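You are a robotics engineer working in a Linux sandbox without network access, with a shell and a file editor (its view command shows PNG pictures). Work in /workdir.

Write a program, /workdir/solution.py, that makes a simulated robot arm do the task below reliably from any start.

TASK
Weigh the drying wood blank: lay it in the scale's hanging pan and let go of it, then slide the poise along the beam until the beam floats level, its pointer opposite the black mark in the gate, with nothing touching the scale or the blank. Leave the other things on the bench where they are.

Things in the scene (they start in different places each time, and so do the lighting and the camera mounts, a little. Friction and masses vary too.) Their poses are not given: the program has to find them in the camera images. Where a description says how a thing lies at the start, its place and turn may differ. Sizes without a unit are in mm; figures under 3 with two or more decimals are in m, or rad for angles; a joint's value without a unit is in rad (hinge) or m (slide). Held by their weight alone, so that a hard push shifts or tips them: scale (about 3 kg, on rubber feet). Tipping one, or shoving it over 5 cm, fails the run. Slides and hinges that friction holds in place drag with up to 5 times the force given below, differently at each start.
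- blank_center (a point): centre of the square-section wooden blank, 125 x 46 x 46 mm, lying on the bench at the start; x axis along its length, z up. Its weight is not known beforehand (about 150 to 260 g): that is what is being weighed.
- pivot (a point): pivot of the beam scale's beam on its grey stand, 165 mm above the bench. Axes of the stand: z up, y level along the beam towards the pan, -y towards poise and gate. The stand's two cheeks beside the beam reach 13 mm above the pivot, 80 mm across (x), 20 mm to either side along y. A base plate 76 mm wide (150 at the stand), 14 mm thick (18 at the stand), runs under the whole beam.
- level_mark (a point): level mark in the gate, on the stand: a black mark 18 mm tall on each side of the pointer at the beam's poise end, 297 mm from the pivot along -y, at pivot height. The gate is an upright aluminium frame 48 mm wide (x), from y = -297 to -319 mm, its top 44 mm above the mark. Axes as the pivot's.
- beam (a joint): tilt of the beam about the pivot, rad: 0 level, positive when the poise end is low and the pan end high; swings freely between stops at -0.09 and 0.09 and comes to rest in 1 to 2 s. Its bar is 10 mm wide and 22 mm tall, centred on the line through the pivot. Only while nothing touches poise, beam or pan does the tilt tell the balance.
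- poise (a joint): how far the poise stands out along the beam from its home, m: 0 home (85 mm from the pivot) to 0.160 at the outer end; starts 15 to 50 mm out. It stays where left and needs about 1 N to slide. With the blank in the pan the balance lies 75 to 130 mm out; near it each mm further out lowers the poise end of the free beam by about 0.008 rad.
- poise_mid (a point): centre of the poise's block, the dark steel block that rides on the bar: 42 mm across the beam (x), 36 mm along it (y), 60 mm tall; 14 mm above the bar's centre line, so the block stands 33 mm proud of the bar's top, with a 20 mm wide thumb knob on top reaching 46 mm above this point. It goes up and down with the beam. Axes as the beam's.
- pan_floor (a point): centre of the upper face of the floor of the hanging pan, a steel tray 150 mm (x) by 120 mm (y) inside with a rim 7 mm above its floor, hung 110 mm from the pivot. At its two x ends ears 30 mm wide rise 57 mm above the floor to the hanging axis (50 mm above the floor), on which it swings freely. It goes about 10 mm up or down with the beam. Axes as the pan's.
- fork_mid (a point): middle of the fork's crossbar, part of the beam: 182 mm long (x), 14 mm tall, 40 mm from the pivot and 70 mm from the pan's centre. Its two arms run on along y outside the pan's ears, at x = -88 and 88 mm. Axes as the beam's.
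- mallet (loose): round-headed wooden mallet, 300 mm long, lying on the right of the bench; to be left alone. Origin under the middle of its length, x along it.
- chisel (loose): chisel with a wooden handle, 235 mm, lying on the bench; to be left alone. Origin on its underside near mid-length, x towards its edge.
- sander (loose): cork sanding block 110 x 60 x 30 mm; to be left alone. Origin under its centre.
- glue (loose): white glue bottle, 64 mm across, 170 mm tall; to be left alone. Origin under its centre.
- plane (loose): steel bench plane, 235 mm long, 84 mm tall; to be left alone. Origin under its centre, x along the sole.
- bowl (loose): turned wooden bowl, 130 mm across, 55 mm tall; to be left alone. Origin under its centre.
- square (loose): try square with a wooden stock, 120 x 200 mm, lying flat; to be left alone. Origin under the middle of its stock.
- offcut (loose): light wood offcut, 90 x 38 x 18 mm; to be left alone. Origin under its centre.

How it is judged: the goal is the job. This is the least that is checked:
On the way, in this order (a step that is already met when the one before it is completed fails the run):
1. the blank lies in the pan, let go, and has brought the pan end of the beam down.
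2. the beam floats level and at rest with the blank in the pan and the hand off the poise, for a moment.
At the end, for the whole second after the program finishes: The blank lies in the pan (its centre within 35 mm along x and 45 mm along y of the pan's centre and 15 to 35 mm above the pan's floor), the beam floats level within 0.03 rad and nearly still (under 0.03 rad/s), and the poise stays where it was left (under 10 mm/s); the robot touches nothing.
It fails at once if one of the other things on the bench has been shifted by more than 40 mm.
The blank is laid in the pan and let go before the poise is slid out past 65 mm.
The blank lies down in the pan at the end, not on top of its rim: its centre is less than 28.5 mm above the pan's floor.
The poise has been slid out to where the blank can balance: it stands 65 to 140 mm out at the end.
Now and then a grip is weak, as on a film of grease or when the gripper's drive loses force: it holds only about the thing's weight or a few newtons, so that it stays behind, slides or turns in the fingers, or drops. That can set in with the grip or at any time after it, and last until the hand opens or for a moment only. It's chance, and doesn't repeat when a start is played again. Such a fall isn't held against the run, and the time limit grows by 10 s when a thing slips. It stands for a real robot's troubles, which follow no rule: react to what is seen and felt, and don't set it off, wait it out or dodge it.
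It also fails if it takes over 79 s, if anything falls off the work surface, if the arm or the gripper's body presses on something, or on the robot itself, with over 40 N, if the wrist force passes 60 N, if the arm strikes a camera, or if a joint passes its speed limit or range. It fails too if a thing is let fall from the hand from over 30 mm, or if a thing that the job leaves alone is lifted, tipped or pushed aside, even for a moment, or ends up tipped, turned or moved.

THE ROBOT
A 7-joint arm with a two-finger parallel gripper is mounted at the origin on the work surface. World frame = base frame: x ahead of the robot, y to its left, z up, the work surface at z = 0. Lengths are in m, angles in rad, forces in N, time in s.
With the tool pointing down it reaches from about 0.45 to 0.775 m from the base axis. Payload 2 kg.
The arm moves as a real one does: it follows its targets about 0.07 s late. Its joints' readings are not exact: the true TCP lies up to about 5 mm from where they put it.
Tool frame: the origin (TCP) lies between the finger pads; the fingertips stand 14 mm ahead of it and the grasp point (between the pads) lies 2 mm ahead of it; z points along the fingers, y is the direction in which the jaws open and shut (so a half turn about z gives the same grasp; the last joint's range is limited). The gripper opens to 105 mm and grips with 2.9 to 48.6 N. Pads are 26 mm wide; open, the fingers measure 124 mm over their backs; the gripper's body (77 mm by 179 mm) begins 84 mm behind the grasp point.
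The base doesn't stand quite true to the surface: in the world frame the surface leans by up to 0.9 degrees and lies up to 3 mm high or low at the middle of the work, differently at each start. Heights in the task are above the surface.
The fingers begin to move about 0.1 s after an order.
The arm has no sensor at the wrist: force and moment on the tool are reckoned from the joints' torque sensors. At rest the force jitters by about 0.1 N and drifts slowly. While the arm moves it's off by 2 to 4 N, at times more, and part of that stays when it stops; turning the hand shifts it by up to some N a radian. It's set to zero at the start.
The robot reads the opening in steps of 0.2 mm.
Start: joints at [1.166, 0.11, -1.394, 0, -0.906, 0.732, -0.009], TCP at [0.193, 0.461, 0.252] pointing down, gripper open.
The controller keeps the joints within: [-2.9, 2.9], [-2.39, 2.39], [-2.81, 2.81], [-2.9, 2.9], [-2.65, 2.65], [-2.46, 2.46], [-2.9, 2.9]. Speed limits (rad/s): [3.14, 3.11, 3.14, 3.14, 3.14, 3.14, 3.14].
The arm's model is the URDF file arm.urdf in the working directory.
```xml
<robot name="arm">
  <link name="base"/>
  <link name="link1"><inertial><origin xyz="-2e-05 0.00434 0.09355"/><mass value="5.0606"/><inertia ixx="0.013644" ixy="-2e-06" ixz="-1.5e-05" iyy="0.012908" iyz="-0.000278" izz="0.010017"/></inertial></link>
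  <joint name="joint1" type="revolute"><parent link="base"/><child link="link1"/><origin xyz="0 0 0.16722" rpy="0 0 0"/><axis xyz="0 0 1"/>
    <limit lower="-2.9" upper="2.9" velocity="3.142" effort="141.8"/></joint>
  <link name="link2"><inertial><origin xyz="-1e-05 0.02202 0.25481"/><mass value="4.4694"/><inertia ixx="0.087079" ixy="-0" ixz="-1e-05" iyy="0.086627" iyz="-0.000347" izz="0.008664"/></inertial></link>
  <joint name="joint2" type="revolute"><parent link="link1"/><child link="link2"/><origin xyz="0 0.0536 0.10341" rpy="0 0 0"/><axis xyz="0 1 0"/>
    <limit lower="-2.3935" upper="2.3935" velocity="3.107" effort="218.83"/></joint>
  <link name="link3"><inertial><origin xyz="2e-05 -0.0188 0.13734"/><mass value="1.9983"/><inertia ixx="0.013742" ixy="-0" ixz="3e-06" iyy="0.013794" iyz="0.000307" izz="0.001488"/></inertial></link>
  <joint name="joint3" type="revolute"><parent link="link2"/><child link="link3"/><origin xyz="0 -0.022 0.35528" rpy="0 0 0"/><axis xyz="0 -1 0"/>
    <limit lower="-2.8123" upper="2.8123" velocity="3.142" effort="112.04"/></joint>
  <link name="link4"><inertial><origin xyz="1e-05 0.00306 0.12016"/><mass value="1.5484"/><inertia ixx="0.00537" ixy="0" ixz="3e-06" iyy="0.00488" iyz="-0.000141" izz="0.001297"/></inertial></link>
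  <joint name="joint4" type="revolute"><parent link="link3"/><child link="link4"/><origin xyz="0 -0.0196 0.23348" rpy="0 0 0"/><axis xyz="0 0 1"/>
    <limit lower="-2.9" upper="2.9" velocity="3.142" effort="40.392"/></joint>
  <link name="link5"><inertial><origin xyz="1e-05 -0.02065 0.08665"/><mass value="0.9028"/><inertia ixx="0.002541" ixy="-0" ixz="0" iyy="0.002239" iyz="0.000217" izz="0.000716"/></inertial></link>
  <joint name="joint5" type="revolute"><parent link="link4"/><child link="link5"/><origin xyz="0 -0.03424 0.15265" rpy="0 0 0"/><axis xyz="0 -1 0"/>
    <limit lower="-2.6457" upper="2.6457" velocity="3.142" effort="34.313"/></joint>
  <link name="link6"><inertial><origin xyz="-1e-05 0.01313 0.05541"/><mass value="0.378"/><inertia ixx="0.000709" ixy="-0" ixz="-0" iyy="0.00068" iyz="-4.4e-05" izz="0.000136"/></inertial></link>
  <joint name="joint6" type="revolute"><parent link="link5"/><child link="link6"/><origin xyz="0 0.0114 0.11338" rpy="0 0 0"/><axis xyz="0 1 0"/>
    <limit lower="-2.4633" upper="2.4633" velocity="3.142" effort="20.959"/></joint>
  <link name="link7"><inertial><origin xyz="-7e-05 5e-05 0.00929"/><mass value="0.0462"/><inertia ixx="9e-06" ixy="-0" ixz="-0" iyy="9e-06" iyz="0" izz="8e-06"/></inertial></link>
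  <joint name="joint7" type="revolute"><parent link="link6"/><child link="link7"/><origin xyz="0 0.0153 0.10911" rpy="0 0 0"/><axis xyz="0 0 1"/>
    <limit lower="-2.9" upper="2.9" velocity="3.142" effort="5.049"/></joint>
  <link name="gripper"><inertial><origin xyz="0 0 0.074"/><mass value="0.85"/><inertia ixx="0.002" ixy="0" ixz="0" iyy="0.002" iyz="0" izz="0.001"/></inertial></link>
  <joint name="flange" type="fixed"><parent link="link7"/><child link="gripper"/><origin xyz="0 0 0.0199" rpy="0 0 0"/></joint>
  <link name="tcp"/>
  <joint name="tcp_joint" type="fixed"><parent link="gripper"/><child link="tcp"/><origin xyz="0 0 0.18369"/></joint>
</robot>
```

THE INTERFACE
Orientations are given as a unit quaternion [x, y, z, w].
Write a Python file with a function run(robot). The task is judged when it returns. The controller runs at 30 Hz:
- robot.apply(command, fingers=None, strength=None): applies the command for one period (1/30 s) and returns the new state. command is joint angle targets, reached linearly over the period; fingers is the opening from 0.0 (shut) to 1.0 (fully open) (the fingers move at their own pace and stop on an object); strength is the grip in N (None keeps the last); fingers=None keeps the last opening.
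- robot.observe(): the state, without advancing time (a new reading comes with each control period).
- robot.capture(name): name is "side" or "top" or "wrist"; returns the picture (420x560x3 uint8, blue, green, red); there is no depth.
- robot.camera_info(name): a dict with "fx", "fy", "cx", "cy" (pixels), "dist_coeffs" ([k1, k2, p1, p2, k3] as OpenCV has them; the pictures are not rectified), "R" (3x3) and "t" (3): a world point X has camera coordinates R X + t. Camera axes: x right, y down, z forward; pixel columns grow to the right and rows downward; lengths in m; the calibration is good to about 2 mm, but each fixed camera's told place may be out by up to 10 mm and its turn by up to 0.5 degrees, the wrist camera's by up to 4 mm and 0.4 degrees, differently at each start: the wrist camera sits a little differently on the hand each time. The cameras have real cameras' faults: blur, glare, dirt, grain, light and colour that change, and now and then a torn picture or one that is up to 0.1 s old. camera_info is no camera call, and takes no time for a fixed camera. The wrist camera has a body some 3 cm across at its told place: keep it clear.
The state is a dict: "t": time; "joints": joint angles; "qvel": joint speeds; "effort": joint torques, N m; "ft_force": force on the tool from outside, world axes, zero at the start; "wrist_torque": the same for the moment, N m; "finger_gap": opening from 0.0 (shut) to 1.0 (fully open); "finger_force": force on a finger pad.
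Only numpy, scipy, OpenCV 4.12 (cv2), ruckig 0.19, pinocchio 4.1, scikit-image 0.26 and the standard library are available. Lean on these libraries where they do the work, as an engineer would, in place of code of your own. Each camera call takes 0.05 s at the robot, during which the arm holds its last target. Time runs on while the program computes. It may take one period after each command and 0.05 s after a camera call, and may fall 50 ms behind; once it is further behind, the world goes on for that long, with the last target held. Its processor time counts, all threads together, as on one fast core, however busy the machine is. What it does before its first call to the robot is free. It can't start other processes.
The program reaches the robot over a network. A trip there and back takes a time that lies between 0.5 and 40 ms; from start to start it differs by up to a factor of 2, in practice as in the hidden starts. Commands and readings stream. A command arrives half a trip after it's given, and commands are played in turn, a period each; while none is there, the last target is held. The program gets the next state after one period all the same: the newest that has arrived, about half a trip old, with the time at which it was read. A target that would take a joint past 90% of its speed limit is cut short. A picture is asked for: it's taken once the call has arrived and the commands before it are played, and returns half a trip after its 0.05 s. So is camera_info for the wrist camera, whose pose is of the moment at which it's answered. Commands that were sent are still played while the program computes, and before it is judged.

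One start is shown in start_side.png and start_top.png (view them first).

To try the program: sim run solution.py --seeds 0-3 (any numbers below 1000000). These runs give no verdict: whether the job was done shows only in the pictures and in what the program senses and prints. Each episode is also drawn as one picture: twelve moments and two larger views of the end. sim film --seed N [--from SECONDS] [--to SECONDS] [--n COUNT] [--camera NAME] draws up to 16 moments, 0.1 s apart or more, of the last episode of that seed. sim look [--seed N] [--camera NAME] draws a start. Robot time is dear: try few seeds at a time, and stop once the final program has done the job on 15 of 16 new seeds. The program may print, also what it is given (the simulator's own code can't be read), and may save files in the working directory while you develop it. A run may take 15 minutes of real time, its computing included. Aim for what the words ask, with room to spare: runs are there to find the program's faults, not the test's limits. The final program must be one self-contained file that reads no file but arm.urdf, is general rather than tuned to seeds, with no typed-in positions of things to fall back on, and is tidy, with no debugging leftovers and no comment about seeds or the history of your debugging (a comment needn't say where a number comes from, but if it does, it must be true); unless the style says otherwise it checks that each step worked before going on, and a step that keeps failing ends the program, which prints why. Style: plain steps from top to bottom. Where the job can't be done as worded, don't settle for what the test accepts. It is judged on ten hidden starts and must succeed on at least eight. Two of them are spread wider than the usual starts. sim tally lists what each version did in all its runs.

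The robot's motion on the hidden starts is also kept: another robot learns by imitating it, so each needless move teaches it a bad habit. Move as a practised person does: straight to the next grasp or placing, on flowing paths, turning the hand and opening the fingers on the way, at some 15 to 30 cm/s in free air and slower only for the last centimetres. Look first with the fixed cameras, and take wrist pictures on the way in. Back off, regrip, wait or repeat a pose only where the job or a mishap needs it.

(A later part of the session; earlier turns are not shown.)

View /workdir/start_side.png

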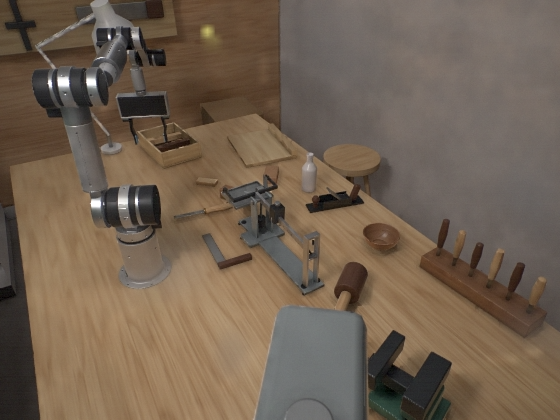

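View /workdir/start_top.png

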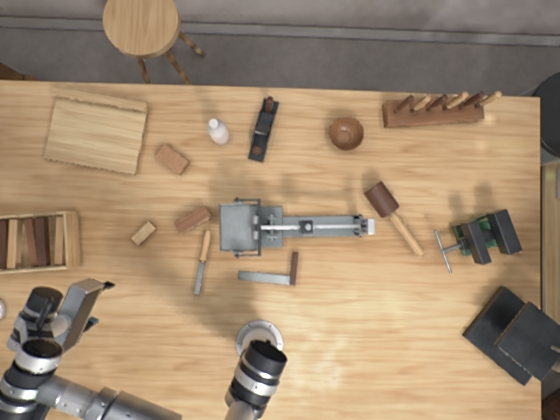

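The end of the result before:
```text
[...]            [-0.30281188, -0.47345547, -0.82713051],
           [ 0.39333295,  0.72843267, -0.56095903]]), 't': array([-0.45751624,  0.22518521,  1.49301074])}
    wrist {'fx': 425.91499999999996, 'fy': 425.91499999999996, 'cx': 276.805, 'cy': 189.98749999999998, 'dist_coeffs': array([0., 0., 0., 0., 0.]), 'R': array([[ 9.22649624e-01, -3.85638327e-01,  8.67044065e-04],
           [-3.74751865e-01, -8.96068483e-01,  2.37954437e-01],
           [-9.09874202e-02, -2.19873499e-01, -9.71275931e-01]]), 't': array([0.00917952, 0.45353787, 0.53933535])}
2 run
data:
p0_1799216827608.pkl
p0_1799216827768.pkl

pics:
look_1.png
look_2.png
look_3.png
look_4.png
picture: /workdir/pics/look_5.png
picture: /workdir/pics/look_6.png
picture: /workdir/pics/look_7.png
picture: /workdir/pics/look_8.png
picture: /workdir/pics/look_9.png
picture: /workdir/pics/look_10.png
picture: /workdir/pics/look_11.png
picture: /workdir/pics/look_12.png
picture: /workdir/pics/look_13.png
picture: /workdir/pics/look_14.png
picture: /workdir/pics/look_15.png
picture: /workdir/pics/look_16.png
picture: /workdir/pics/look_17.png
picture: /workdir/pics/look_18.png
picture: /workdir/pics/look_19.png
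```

```bash
cd /workdir; python3 -c "
import cv2,numpy as np
ims=[cv2.resize(cv2.imread('pics/look_%d.png'%i)[110:320,110:430],None,fx=2,fy=2,interpolation=cv2.INTER_CUBIC) for i in range(5,17)]
cv2.imwrite('pics/m1.png',np.vstack([np.hstack(ims[i:i+3]) for i in range(0,12,3)]))
ims=[cv2.imread('pics/look_%d.png'%i) for i in range(17,20)]
cv2.imwrite('pics/m2.png',np.hstack(ims))
"
```

View /workdir/pics/m1.png

View /workdir/pics/m2.png

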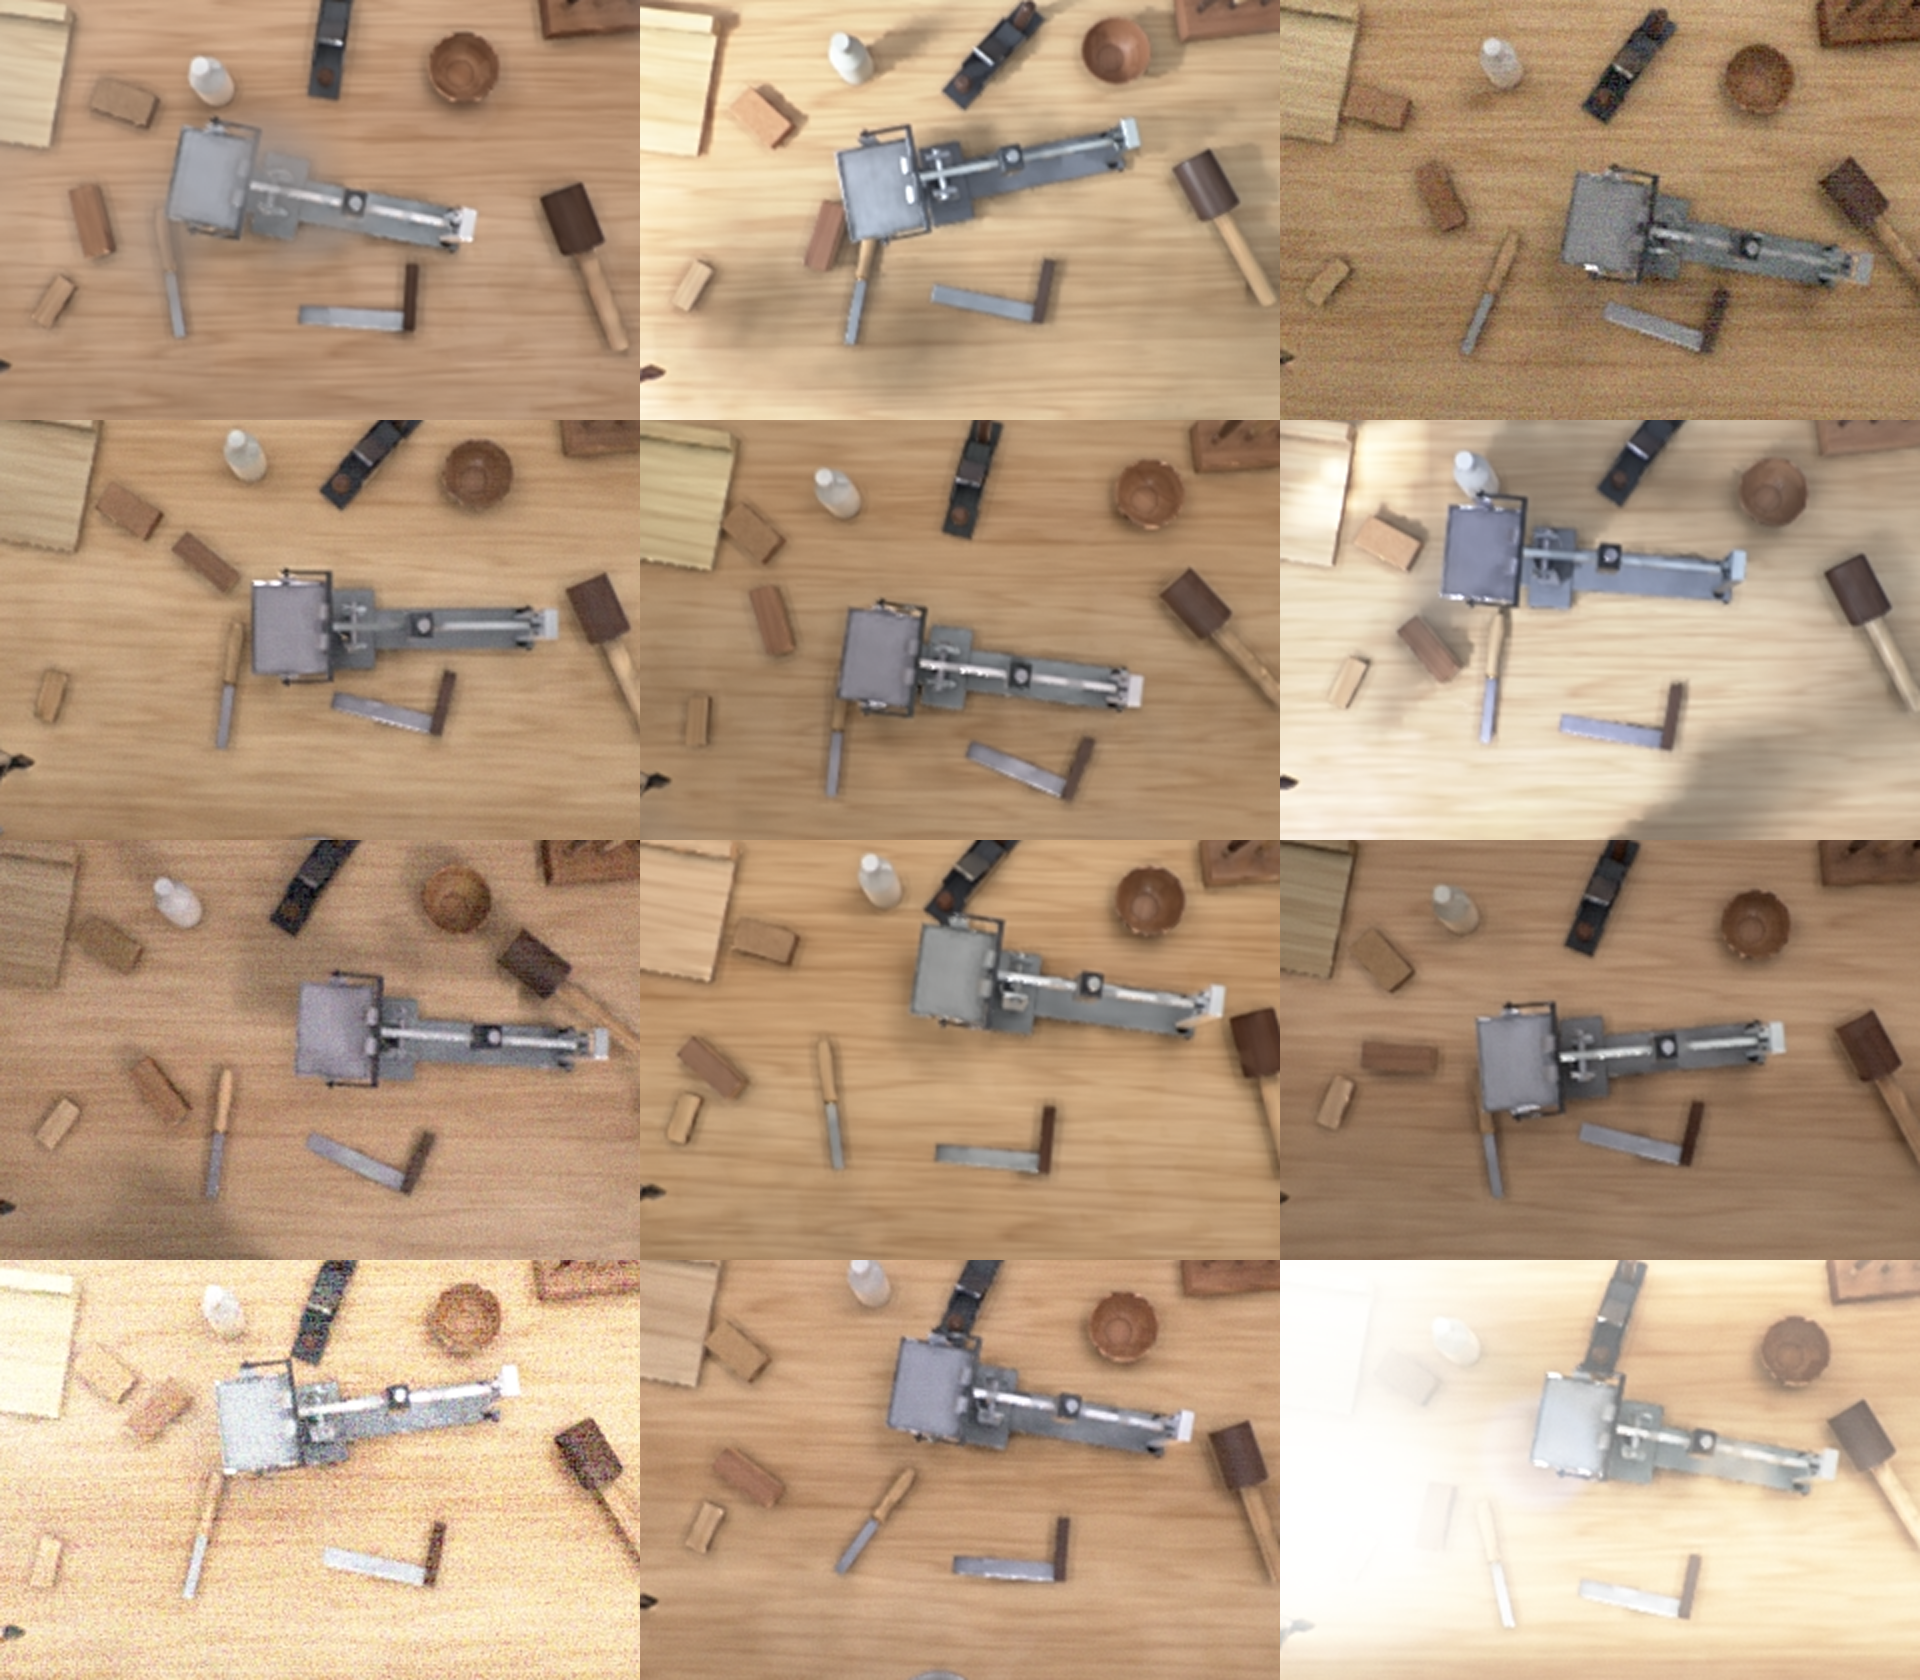

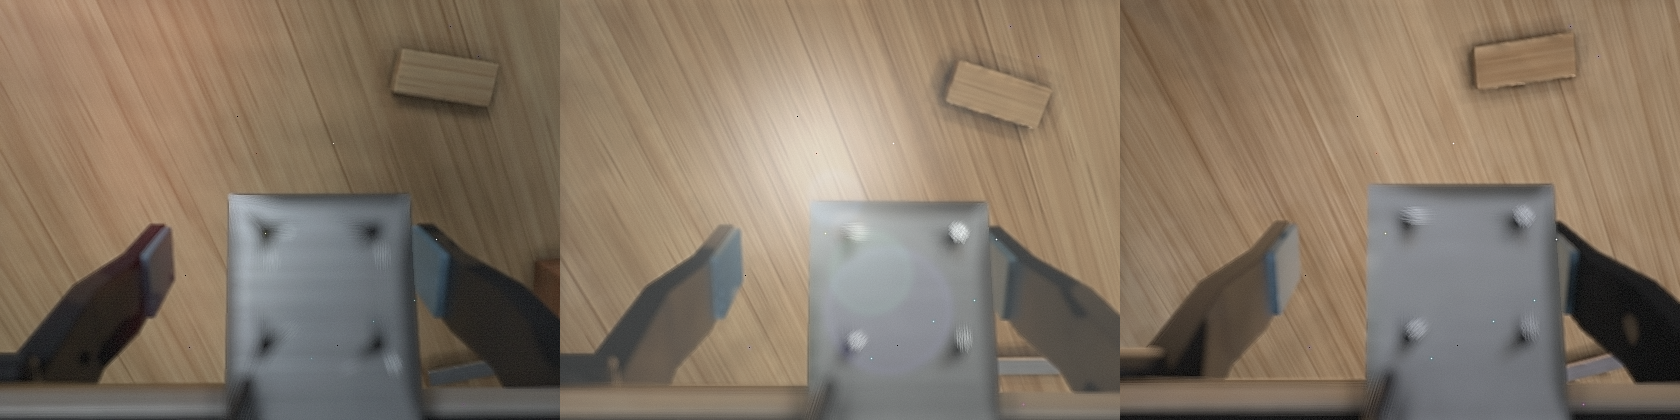

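```bash
cd /workdir; cat > dev/k.py <<'E'
import numpy as np, pinocchio as pin, pickle, glob, cv2
np.set_printoptions(precision=4,suppress=True,linewidth=150)
m=pin.buildModelFromUrdf('arm.urdf'); d=m.createData(); f=m.getFrameId('tcp')
for fn in sorted(glob.glob('data/p0_*')):
    D=pickle.load(open(fn,'rb'))
    pin.framesForwardKinematics(m,d,D['s']['joints']); T=d.oMf[f]
    print(T.translation,'\n',T.rotation)
    for n in ['top','side','wrist']:
        c=D[n+'_i']; C=-c['R'].T@c['t']; print(n,C)
    print('cam in tool',T.rotation.T@(C-T.translation),'\n',T.rotation.T@c['R'].T)
    c=D['top_i'];K=np.array([[c['fx'],0,c['cx']],[0,c['fy'],c['cy']],[0,0,1]])
    cv2.imwrite('pics/t%s.png'%fn[-7:-4],np.hstack([cv2.resize(D['top'][130:300,130:400],None,fx=4,fy=4,interpolation=cv2.INTER_CUBIC),cv2.resize(D['side'][140:310,180:370],None,fx=4,fy=4,interpolation=cv2.INTER_CUBIC)]))
E
python3 dev/k.py; ls pics
```

```text
[0.1927 0.4612 0.2519] 
 [[-0.3856 -0.9227 -0.0006]
 [-0.9227  0.3856 -0.0012]
 [ 0.0013  0.0001 -1.    ]]
top [ 0.4331 -0.0631  1.263 ]
side [-0.1338 -1.2304  0.9775]
wrist [0.2106 0.5285 0.4159]
cam in tool [-0.0689  0.0095 -0.1641] 
 [[ 0.      0.9716  0.2367]
 [-1.      0.0003 -0.0009]
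 [-0.001  -0.2367  0.9716]]
[0.1926 0.4611 0.2519] 
 [[-0.3855 -0.9227 -0.0006]
 [-0.9227  0.3855 -0.0013]
 [ 0.0015  0.0001 -1.    ]]
top [ 0.4262 -0.0394  1.2792]
side [-0.1219 -1.2075  1.0081]
wrist [0.2106 0.5285 0.4159]
cam in tool [-0.0689  0.0094 -0.1641] 
 [[ 0.0001  0.9716  0.2365]
 [-1.      0.0004 -0.0009]
 [-0.0009 -0.2365  0.9716]]
look_1.png
look_10.png
look_11.png
look_12.png
look_13.png
look_14.png
look_15.png
look_16.png
look_17.png
look_18.png
look_19.png
look_2.png
look_3.png
look_4.png
look_5.png
look_6.png
look_7.png
look_8.png
look_9.png
m1.png
m2.png
t608.png
t768.png
```

View /workdir/pics/t608.png

View /workdir/pics/t768.png

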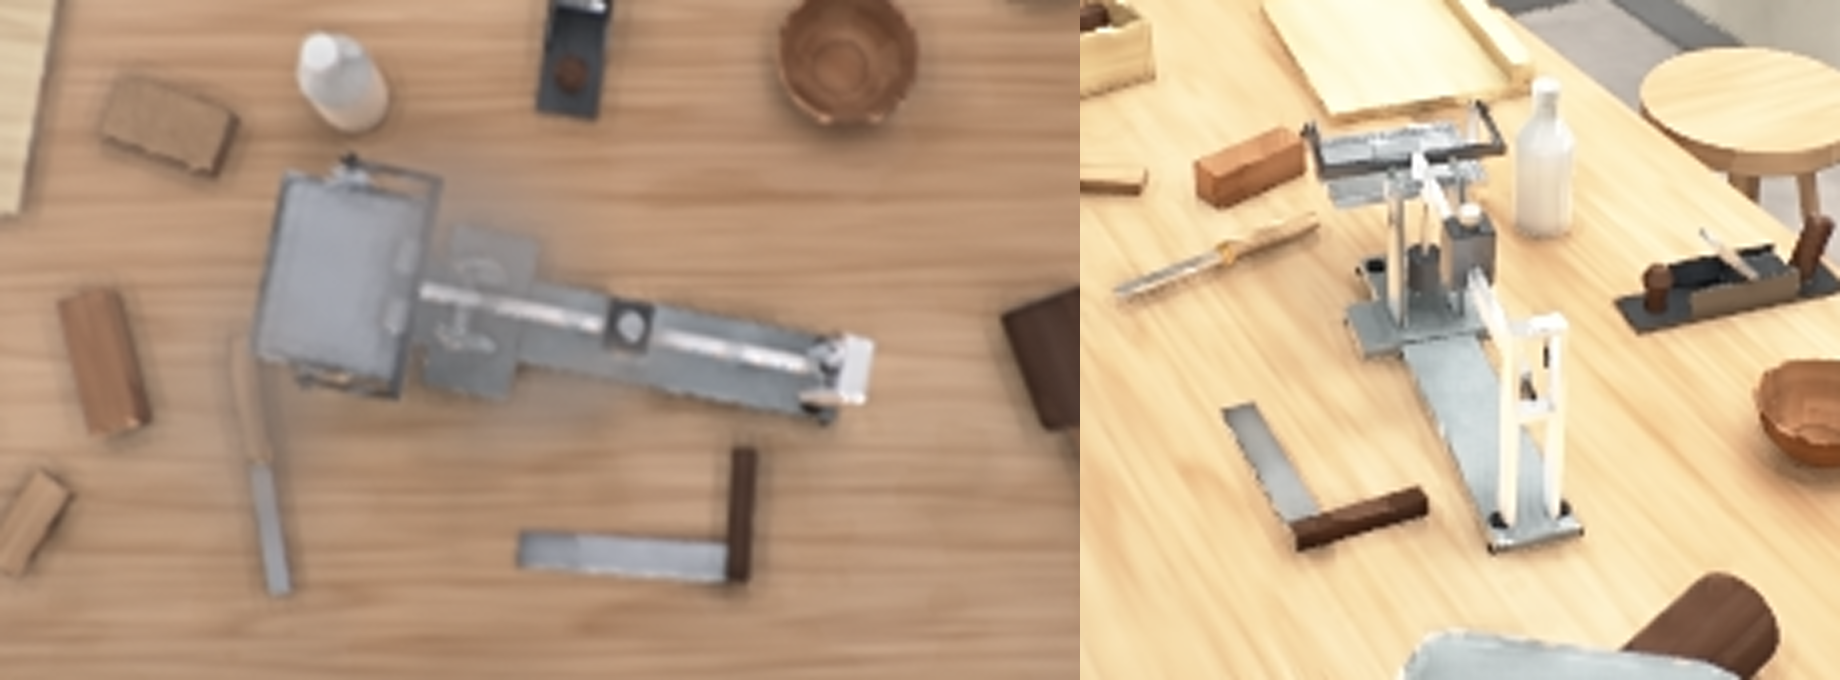

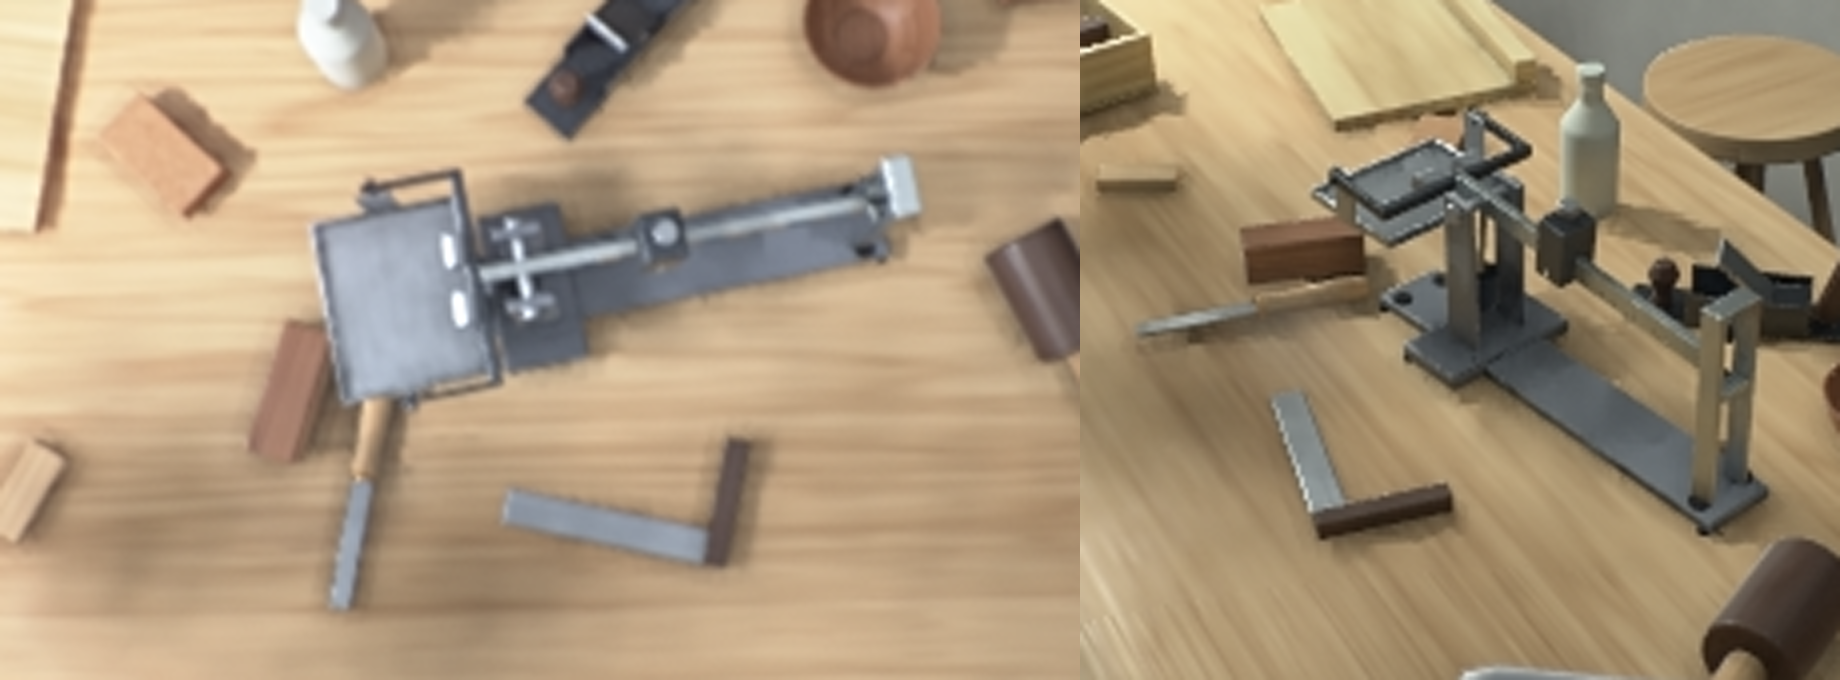

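```bash
cd /workdir; cat > dev/lib.py <<'E'
import numpy as np, pinocchio as pin, pickle, glob, cv2
from scipy.spatial.transform import Rotation as Rot
np.set_printoptions(precision=4,suppress=True,linewidth=150)
m=pin.buildModelFromUrdf('arm.urdf'); d=m.createData(); f=m.getFrameId('tcp')
def fk(q):
    pin.framesForwardKinematics(m,d,np.asarray(q)); T=d.oMf[f]; return T.translation.copy(),T.rotation.copy()
Q0=np.array([1.166, 0.11, -1.394, 0, -0.906, 0.732, -0.009])
def ik(p,R,q,n=100):
    q=q.copy()
    for i in range(n):
        pp,RR=fk(q); e=np.r_[p-pp,pin.log3(R@RR.T)]
        if np.abs(e).max()<1e-6: break
        J=pin.computeFrameJacobian(m,d,q,f,pin.LOCAL_WORLD_ALIGNED)
        dq=J.T@np.linalg.solve(J@J.T+1e-4*np.eye(6),e)
        q+=dq*min(1,0.3/np.abs(dq).max())
    return q,np.abs(e).max()
def K(c): return np.array([[c['fx'],0,c['cx']],[0,c['fy'],c['cy']],[0,0,1]])
def ray(c,uv):
    x=cv2.undistortPoints(np.array([[uv]],float),K(c),c['dist_coeffs'])[0,0]
    return -c['R'].T@c['t'],c['R'].T@np.r_[x,1]
def onz(c,uv,z):
    o,r=ray(c,uv); return o+r*(z-o[2])/r[2]
def hand(yaw,pitch=0,roll=0):
    return Rot.from_euler('z',yaw).as_matrix()@np.diag([-1.,1,-1])@Rot.from_euler('y',pitch).as_matrix()@Rot.from_euler('x',roll).as_matrix()
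E
cat > dev/a.py <<'E'
import sys; sys.path.insert(0,'dev')
from lib import *
D=pickle.load(open(sorted(glob.glob('data/p0_*'))[1],'rb'))
c=D['top_i']
P=lambda u,v,z: onz(c,(130+u/4-.375,130+v/4-.375),z)
a=P(520,268,.17);b=P(900,186,.209);print(a,b,np.linalg.norm((a-b)[:2]),np.arctan2(-(a-b)[0],(a-b)[1]))
print(P(664,234,.215),P(295,390,.046), P(310,228,.132),P(343,402,.132))
E
python3 dev/a.py
```

```text
[0.5388 0.0222 0.17  ] [ 0.5937 -0.2797  0.209 ] 0.30684264394769634 0.17972958620527027
[ 0.5586 -0.093   0.215 ] [0.4453 0.2336 0.046 ] [0.5804 0.201  0.132 ] [0.4332 0.1743 0.132 ]
```

```bash
cd /workdir; cat > dev/probe1.py <<'E'
import numpy as np, pinocchio as pin, pickle, cv2
from scipy.spatial.transform import Rotation as Rot, Slerp
E
sed -n '4,$p' dev/lib.py >> dev/probe1.py; cat >> dev/probe1.py <<'E'
def run(robot):
    q=robot.observe()['joints'].copy()
    out=[]
    piv=np.array([0.5388,0.0222,0]); yaw=0.18; Rz=Rot.from_euler('z',yaw).as_matrix()
    def go(p,R):
        nonlocal q
        p0,R0=fk(q); sl=Slerp([0,1],Rot.from_matrix([R0,R]))
        n=int(30*max(0.5,np.linalg.norm(p-p0)/0.25,Rot.from_matrix(R@R0.T).magnitude()/0.9))
        for i in range(1,n+1):
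            s=i/n; s=s*s*(3-2*s)
            q,e=ik(p0+(p-p0)*s,sl(s).as_matrix(),q); st=robot.apply(q)
        for i in range(8): st=robot.apply(q)
        print(q,e,st['ft_force'])
        out.append(dict(im=robot.capture('wrist'),c=robot.camera_info('wrist'),s=st))
    S=lambda x,y,z: piv+Rz@np.array([x,y,z])
    go(np.array([0.39,0.25,0.28]),hand(-0.1))
    go(S(-0.05,0.11,0.30),hand(yaw))
    go(S(0,0.11,0.25),hand(yaw))
    go(S(-0.05,-0.05,0.30),hand(yaw))
    go(S(0,-0.12,0.27),hand(yaw))
    go(S(-0.05,-0.22,0.27),hand(yaw))
    go(S(-0.06,-0.22,0.27),hand(yaw,0.5))
    go(S(-0.06,-0.02,0.27),hand(yaw,0.5))
    go(S(0.0,-0.02,0.27),hand(yaw,-0.6))
    go(S(0.0,-0.22,0.27),hand(yaw,-0.6))
    go(S(0.0,-0.22,0.28),hand(yaw,0,0.5))
    go(S(0.0,-0.05,0.30),hand(yaw,0,-0.5))
    pickle.dump(out,open('data/p1.pkl','wb'))
    ims=[o['im'] for o in out]
    cv2.imwrite('pics/p1.png',np.vstack([np.hstack(ims[i:i+3]) for i in range(0,12,3)]))
E
python3 - <<'E'
import sys; sys.path.insert(0,'dev')
import probe1 as P, numpy as np
class R:
    def __init__(s): s.q=P.Q0.copy(); s.mx=0
    def observe(s): return dict(joints=s.q,ft_force=0)
    def apply(s,q): s.mx=max(s.mx,np.abs(q-s.q).max()*30); s.q=q.copy(); return s.observe()
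    def capture(s,n): return np.zeros((420,560,3),np.uint8)
    def camera_info(s,n): return 0
r=R(); P.run(r); print(r.mx)
E
```

```text
[ 5.60412439e-01  9.44269662e-03 -1.43141896e+00 -7.19226254e-09
 -9.54179142e-01  7.46551796e-01  6.60412327e-01] 3.052885942100847e-07 0
[ 2.43770190e-01  6.68657739e-02 -1.33046315e+00 -3.17418888e-10
 -9.45112563e-01  7.99151164e-01  6.37701897e-02] 4.413026777339013e-09 0
[ 2.37816973e-01  2.02950132e-01 -1.30039354e+00  4.68604760e-12
 -8.75208793e-01  7.63040190e-01  5.78169728e-02] 2.2935316978944797e-09 0
[-8.08932749e-02  1.04896716e-01 -1.29224613e+00 -4.12823472e-10
 -9.31994744e-01  8.12455064e-01 -2.60893275e-01] 2.976068447235747e-09 0
[-1.77299714e-01  2.88320820e-01 -1.15938316e+00  1.05961036e-10
 -8.57183681e-01  8.36704992e-01 -3.57299714e-01] 5.755011245334174e-09 0
[-3.74612384e-01  2.83600603e-01 -1.16483892e+00 -2.03325474e-10
 -8.58721459e-01  8.34431674e-01 -5.54612384e-01] 3.5939078379954026e-09 0
[-0.23726994  0.68493817 -0.70778202 -0.24231651 -0.89001029  1.30790097
 -0.51505701] 2.5999596253711843e-08 0
[ 0.03517351  0.51302186 -0.92982617 -0.08522737 -0.98898022  1.20362728
 -0.17702647] 9.389180262095453e-07 0
[-0.13504412 -0.28136892 -1.86632609  0.21079902 -0.75088443  0.23935995
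 -0.37958596] 8.508922122452134e-09 0
[-0.59118945 -0.01496383 -1.64550764  0.45733181 -0.71112926  0.38902913
 -0.89564755] 2.5277694382097593e-09 0
[-0.02536634  0.2439974  -1.31214219 -0.49048253 -0.79433615  0.69146317
 -0.18774385] 3.78912312637425e-09 0
[-0.36898961  0.39336068 -1.04819724  0.45402146 -0.91046654  1.0298757
 -0.43426278] 6.17634943189671e-10 0
1.8567453131069096
```

```bash
cd /workdir; sim run dev/probe1.py --seeds 1
```

View /workdir/pics/p1.png

```text
seed 1: ran (14.9 s, 0.05 s of it while the program computed)
  peaks (forces smoothed over 0.04 s; joint_speed as a share of its limit): {'wrist_N': 1.79, 'joint_speed': 0.58}
  printed:
    [ 5.60412438e-01  9.47242952e-03 -1.43136622e+00 -7.05386053e-09
     -9.54315232e-01  7.46438707e-01  6.60412326e-01] 3.057061430666863e-07 [-6.30174005  0.71694133  1.18374605]
    [ 2.43770190e-01  6.68950818e-02 -1.33040850e+00 -3.17422964e-10
     -9.45247942e-01  7.99041126e-01  6.37701897e-02] 4.413202192576904e-09 [-5.30029615  2.380467   -1.018756  ]
    [ 2.37816973e-01  2.02977357e-01 -1.30033947e+00  4.68649613e-12
     -8.75342716e-01  7.62933107e-01  5.78169728e-02] 2.2935980892313523e-09 [-5.05655483  0.85245079  0.37118497]
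    [-8.08932749e-02  1.04925633e-01 -1.29219090e+00 -4.12828953e-10
     -9.32129569e-01  8.12346551e-01 -2.60893275e-01] 2.976190405235002e-09 [-5.60525154  0.48886578 -1.18469382]
    [-1.77299714e-01  2.88347719e-01 -1.15932672e+00  1.05963167e-10
     -8.57315402e-01  8.36602807e-01 -3.57299714e-01] 5.755362963988375e-09 [-4.37392962  2.14670351  1.90184569]
    [-3.74612384e-01  2.83627534e-01 -1.16478255e+00 -2.03326559e-10
     -8.58853305e-01  8.34329261e-01 -5.54612384e-01] 3.5940513898324866e-09 [-6.48742595  1.60937992  0.20538412]
    [-0.23726664  0.68496821 -0.70771753 -0.2423208  -0.89012238  1.30782311
     -0.51506332] 2.6004103870214124e-08 [-0.29601735  1.26081907  0.66505414]
    [ 0.03517473  0.51305252 -0.92976394 -0.08522859 -0.98910367  1.20353539
     -0.17702829] 9.389190770703326e-07 [-0.95435007 -0.77479232  2.2436829 ]
    [-0.13505111 -0.2813415  -1.86628048  0.21080091 -0.75102494  0.2392387
     -0.37958959] 8.5097314021787e-09 [-6.25447887  0.69626548 -1.64780831]
    [-0.591201   -0.01493985 -1.64546201  0.45733152 -0.71127036  0.38891255
     -0.89564842] 2.527825282427898e-09 [-4.94445656 -0.01754012 -3.07326269]
    [-0.02535726  0.24402318 -1.31209114 -0.49048233 -0.79447045  0.69135544
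     -0.18774777] 3.789343061555428e-09 [-4.34087651  1.30669289  0.59134863]
    [-0.36899652  0.39338884 -1.04814089  0.45402476 -0.91059313  1.02977743
     -0.43425613] 6.176954503445131e-10 [-3.76750389 -0.92581746 -1.68069203]
seed 1 drawn, picture: /workdir/pics/film_3_1.png
1 run
```

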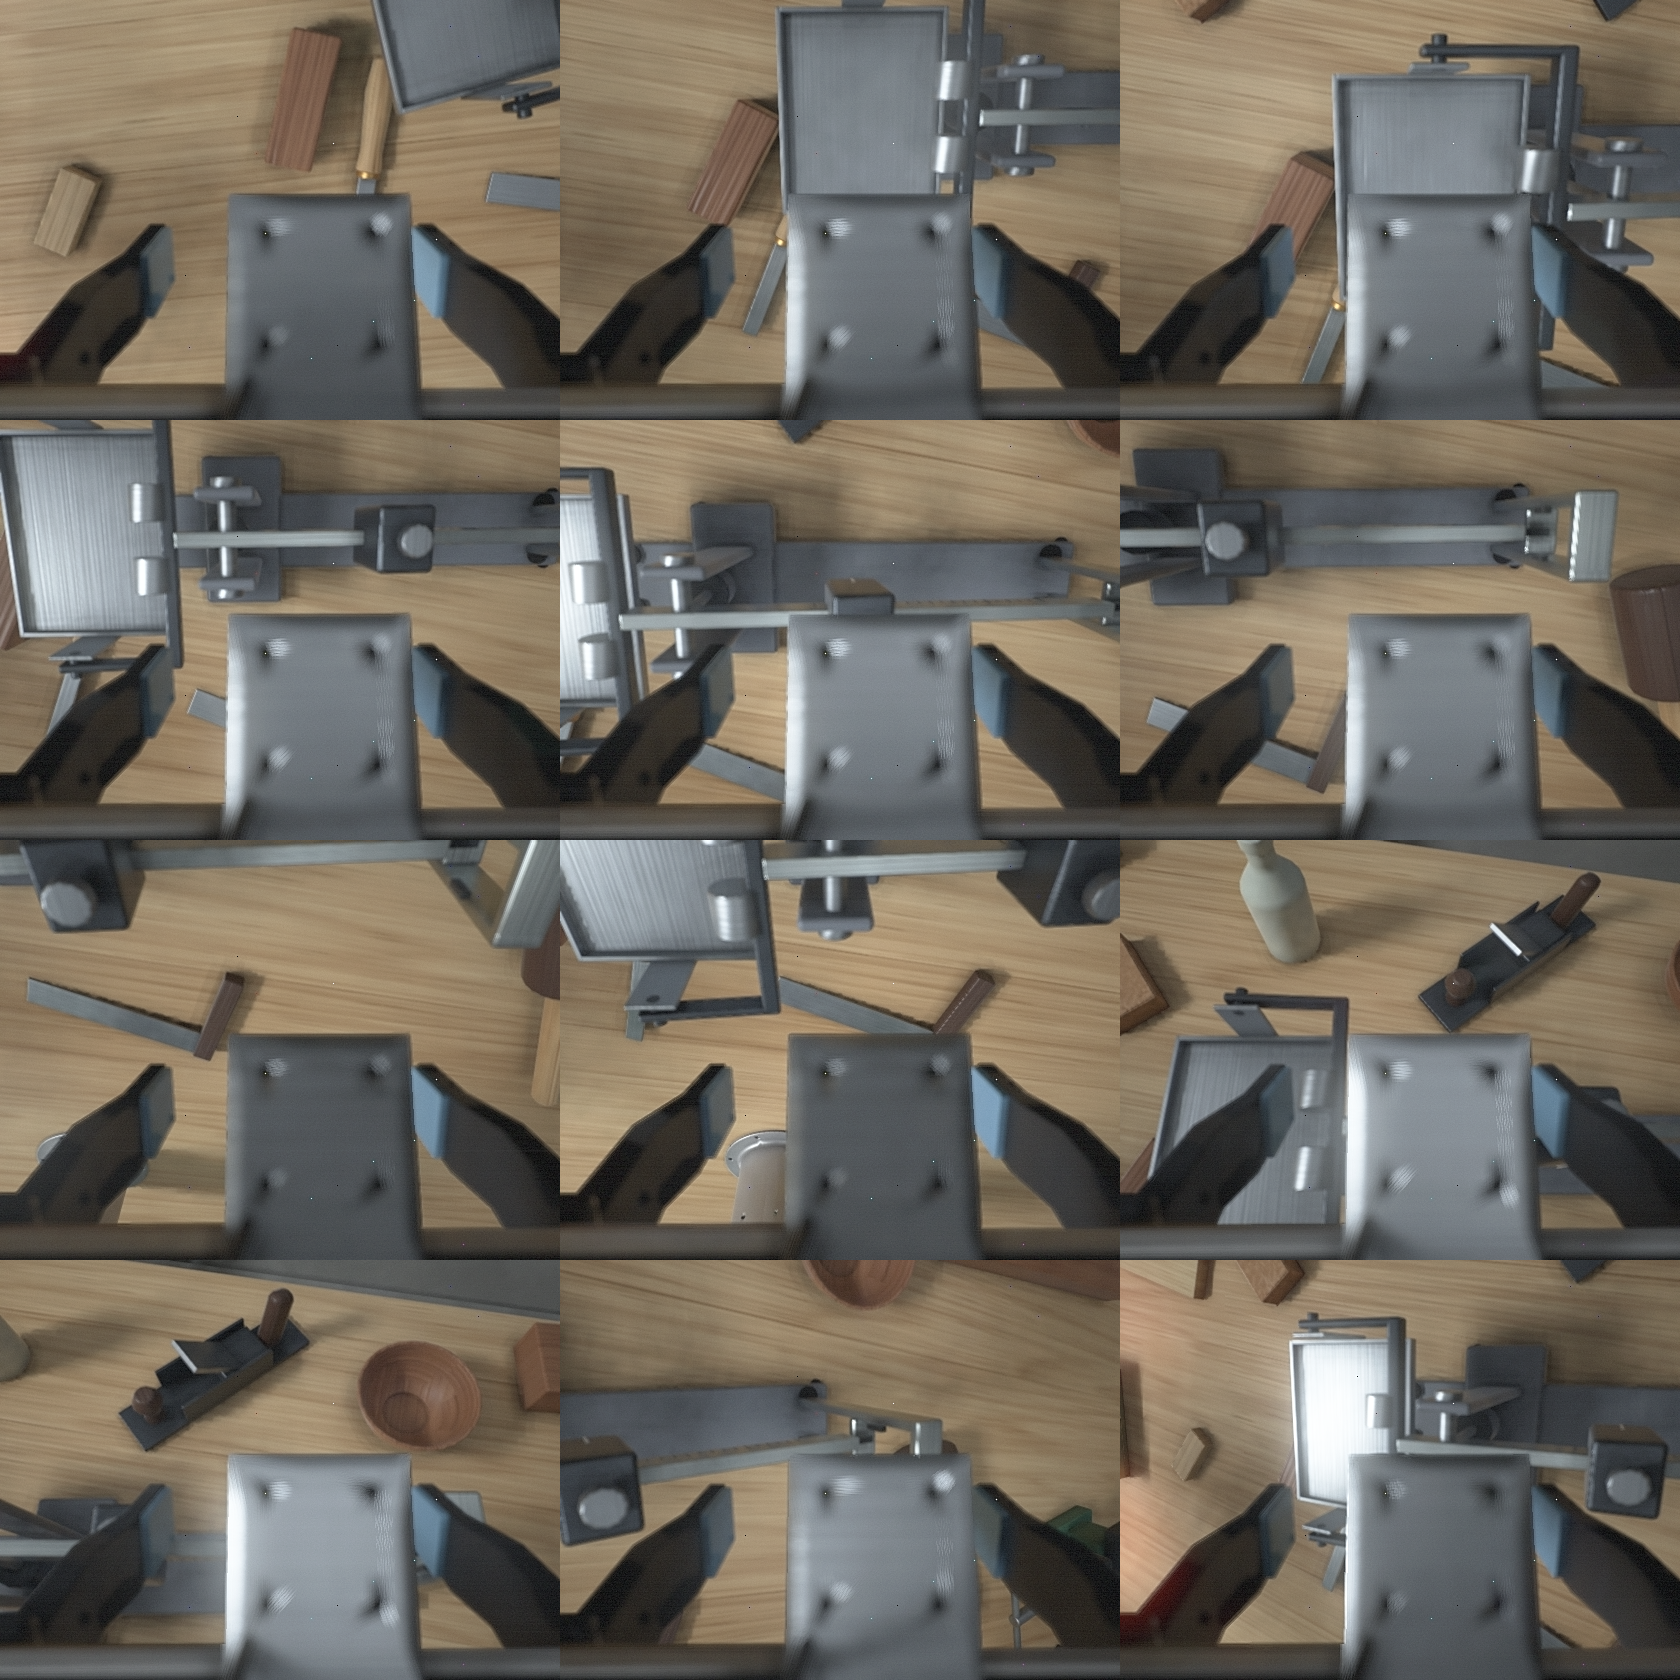

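```bash
cd /workdir; mkdir -p looks; (for s in $(seq 12 111); do p=$(sim look --seed $s --camera top | sed 's/picture: //'); mv $p looks/top_$s.png; done; for s in $(seq 0 11); do cp pics/look_$((s+5)).png looks/top_$s.png; done) ; ls looks | wc -l
python3 - <<'E'
import pickle,cv2,numpy as np
o=pickle.load(open('data/p1.pkl','rb'))
up=lambda im:cv2.resize(im,None,fx=3,fy=3,interpolation=cv2.INTER_CUBIC)
cv2.imwrite('pics/a.png',np.vstack([up(o[3]['im'][:270]),up(o[4]['im'][30:300]),up(o[5]['im'][10:190])]))
E
```

View /workdir/pics/a.png

```text
112
```

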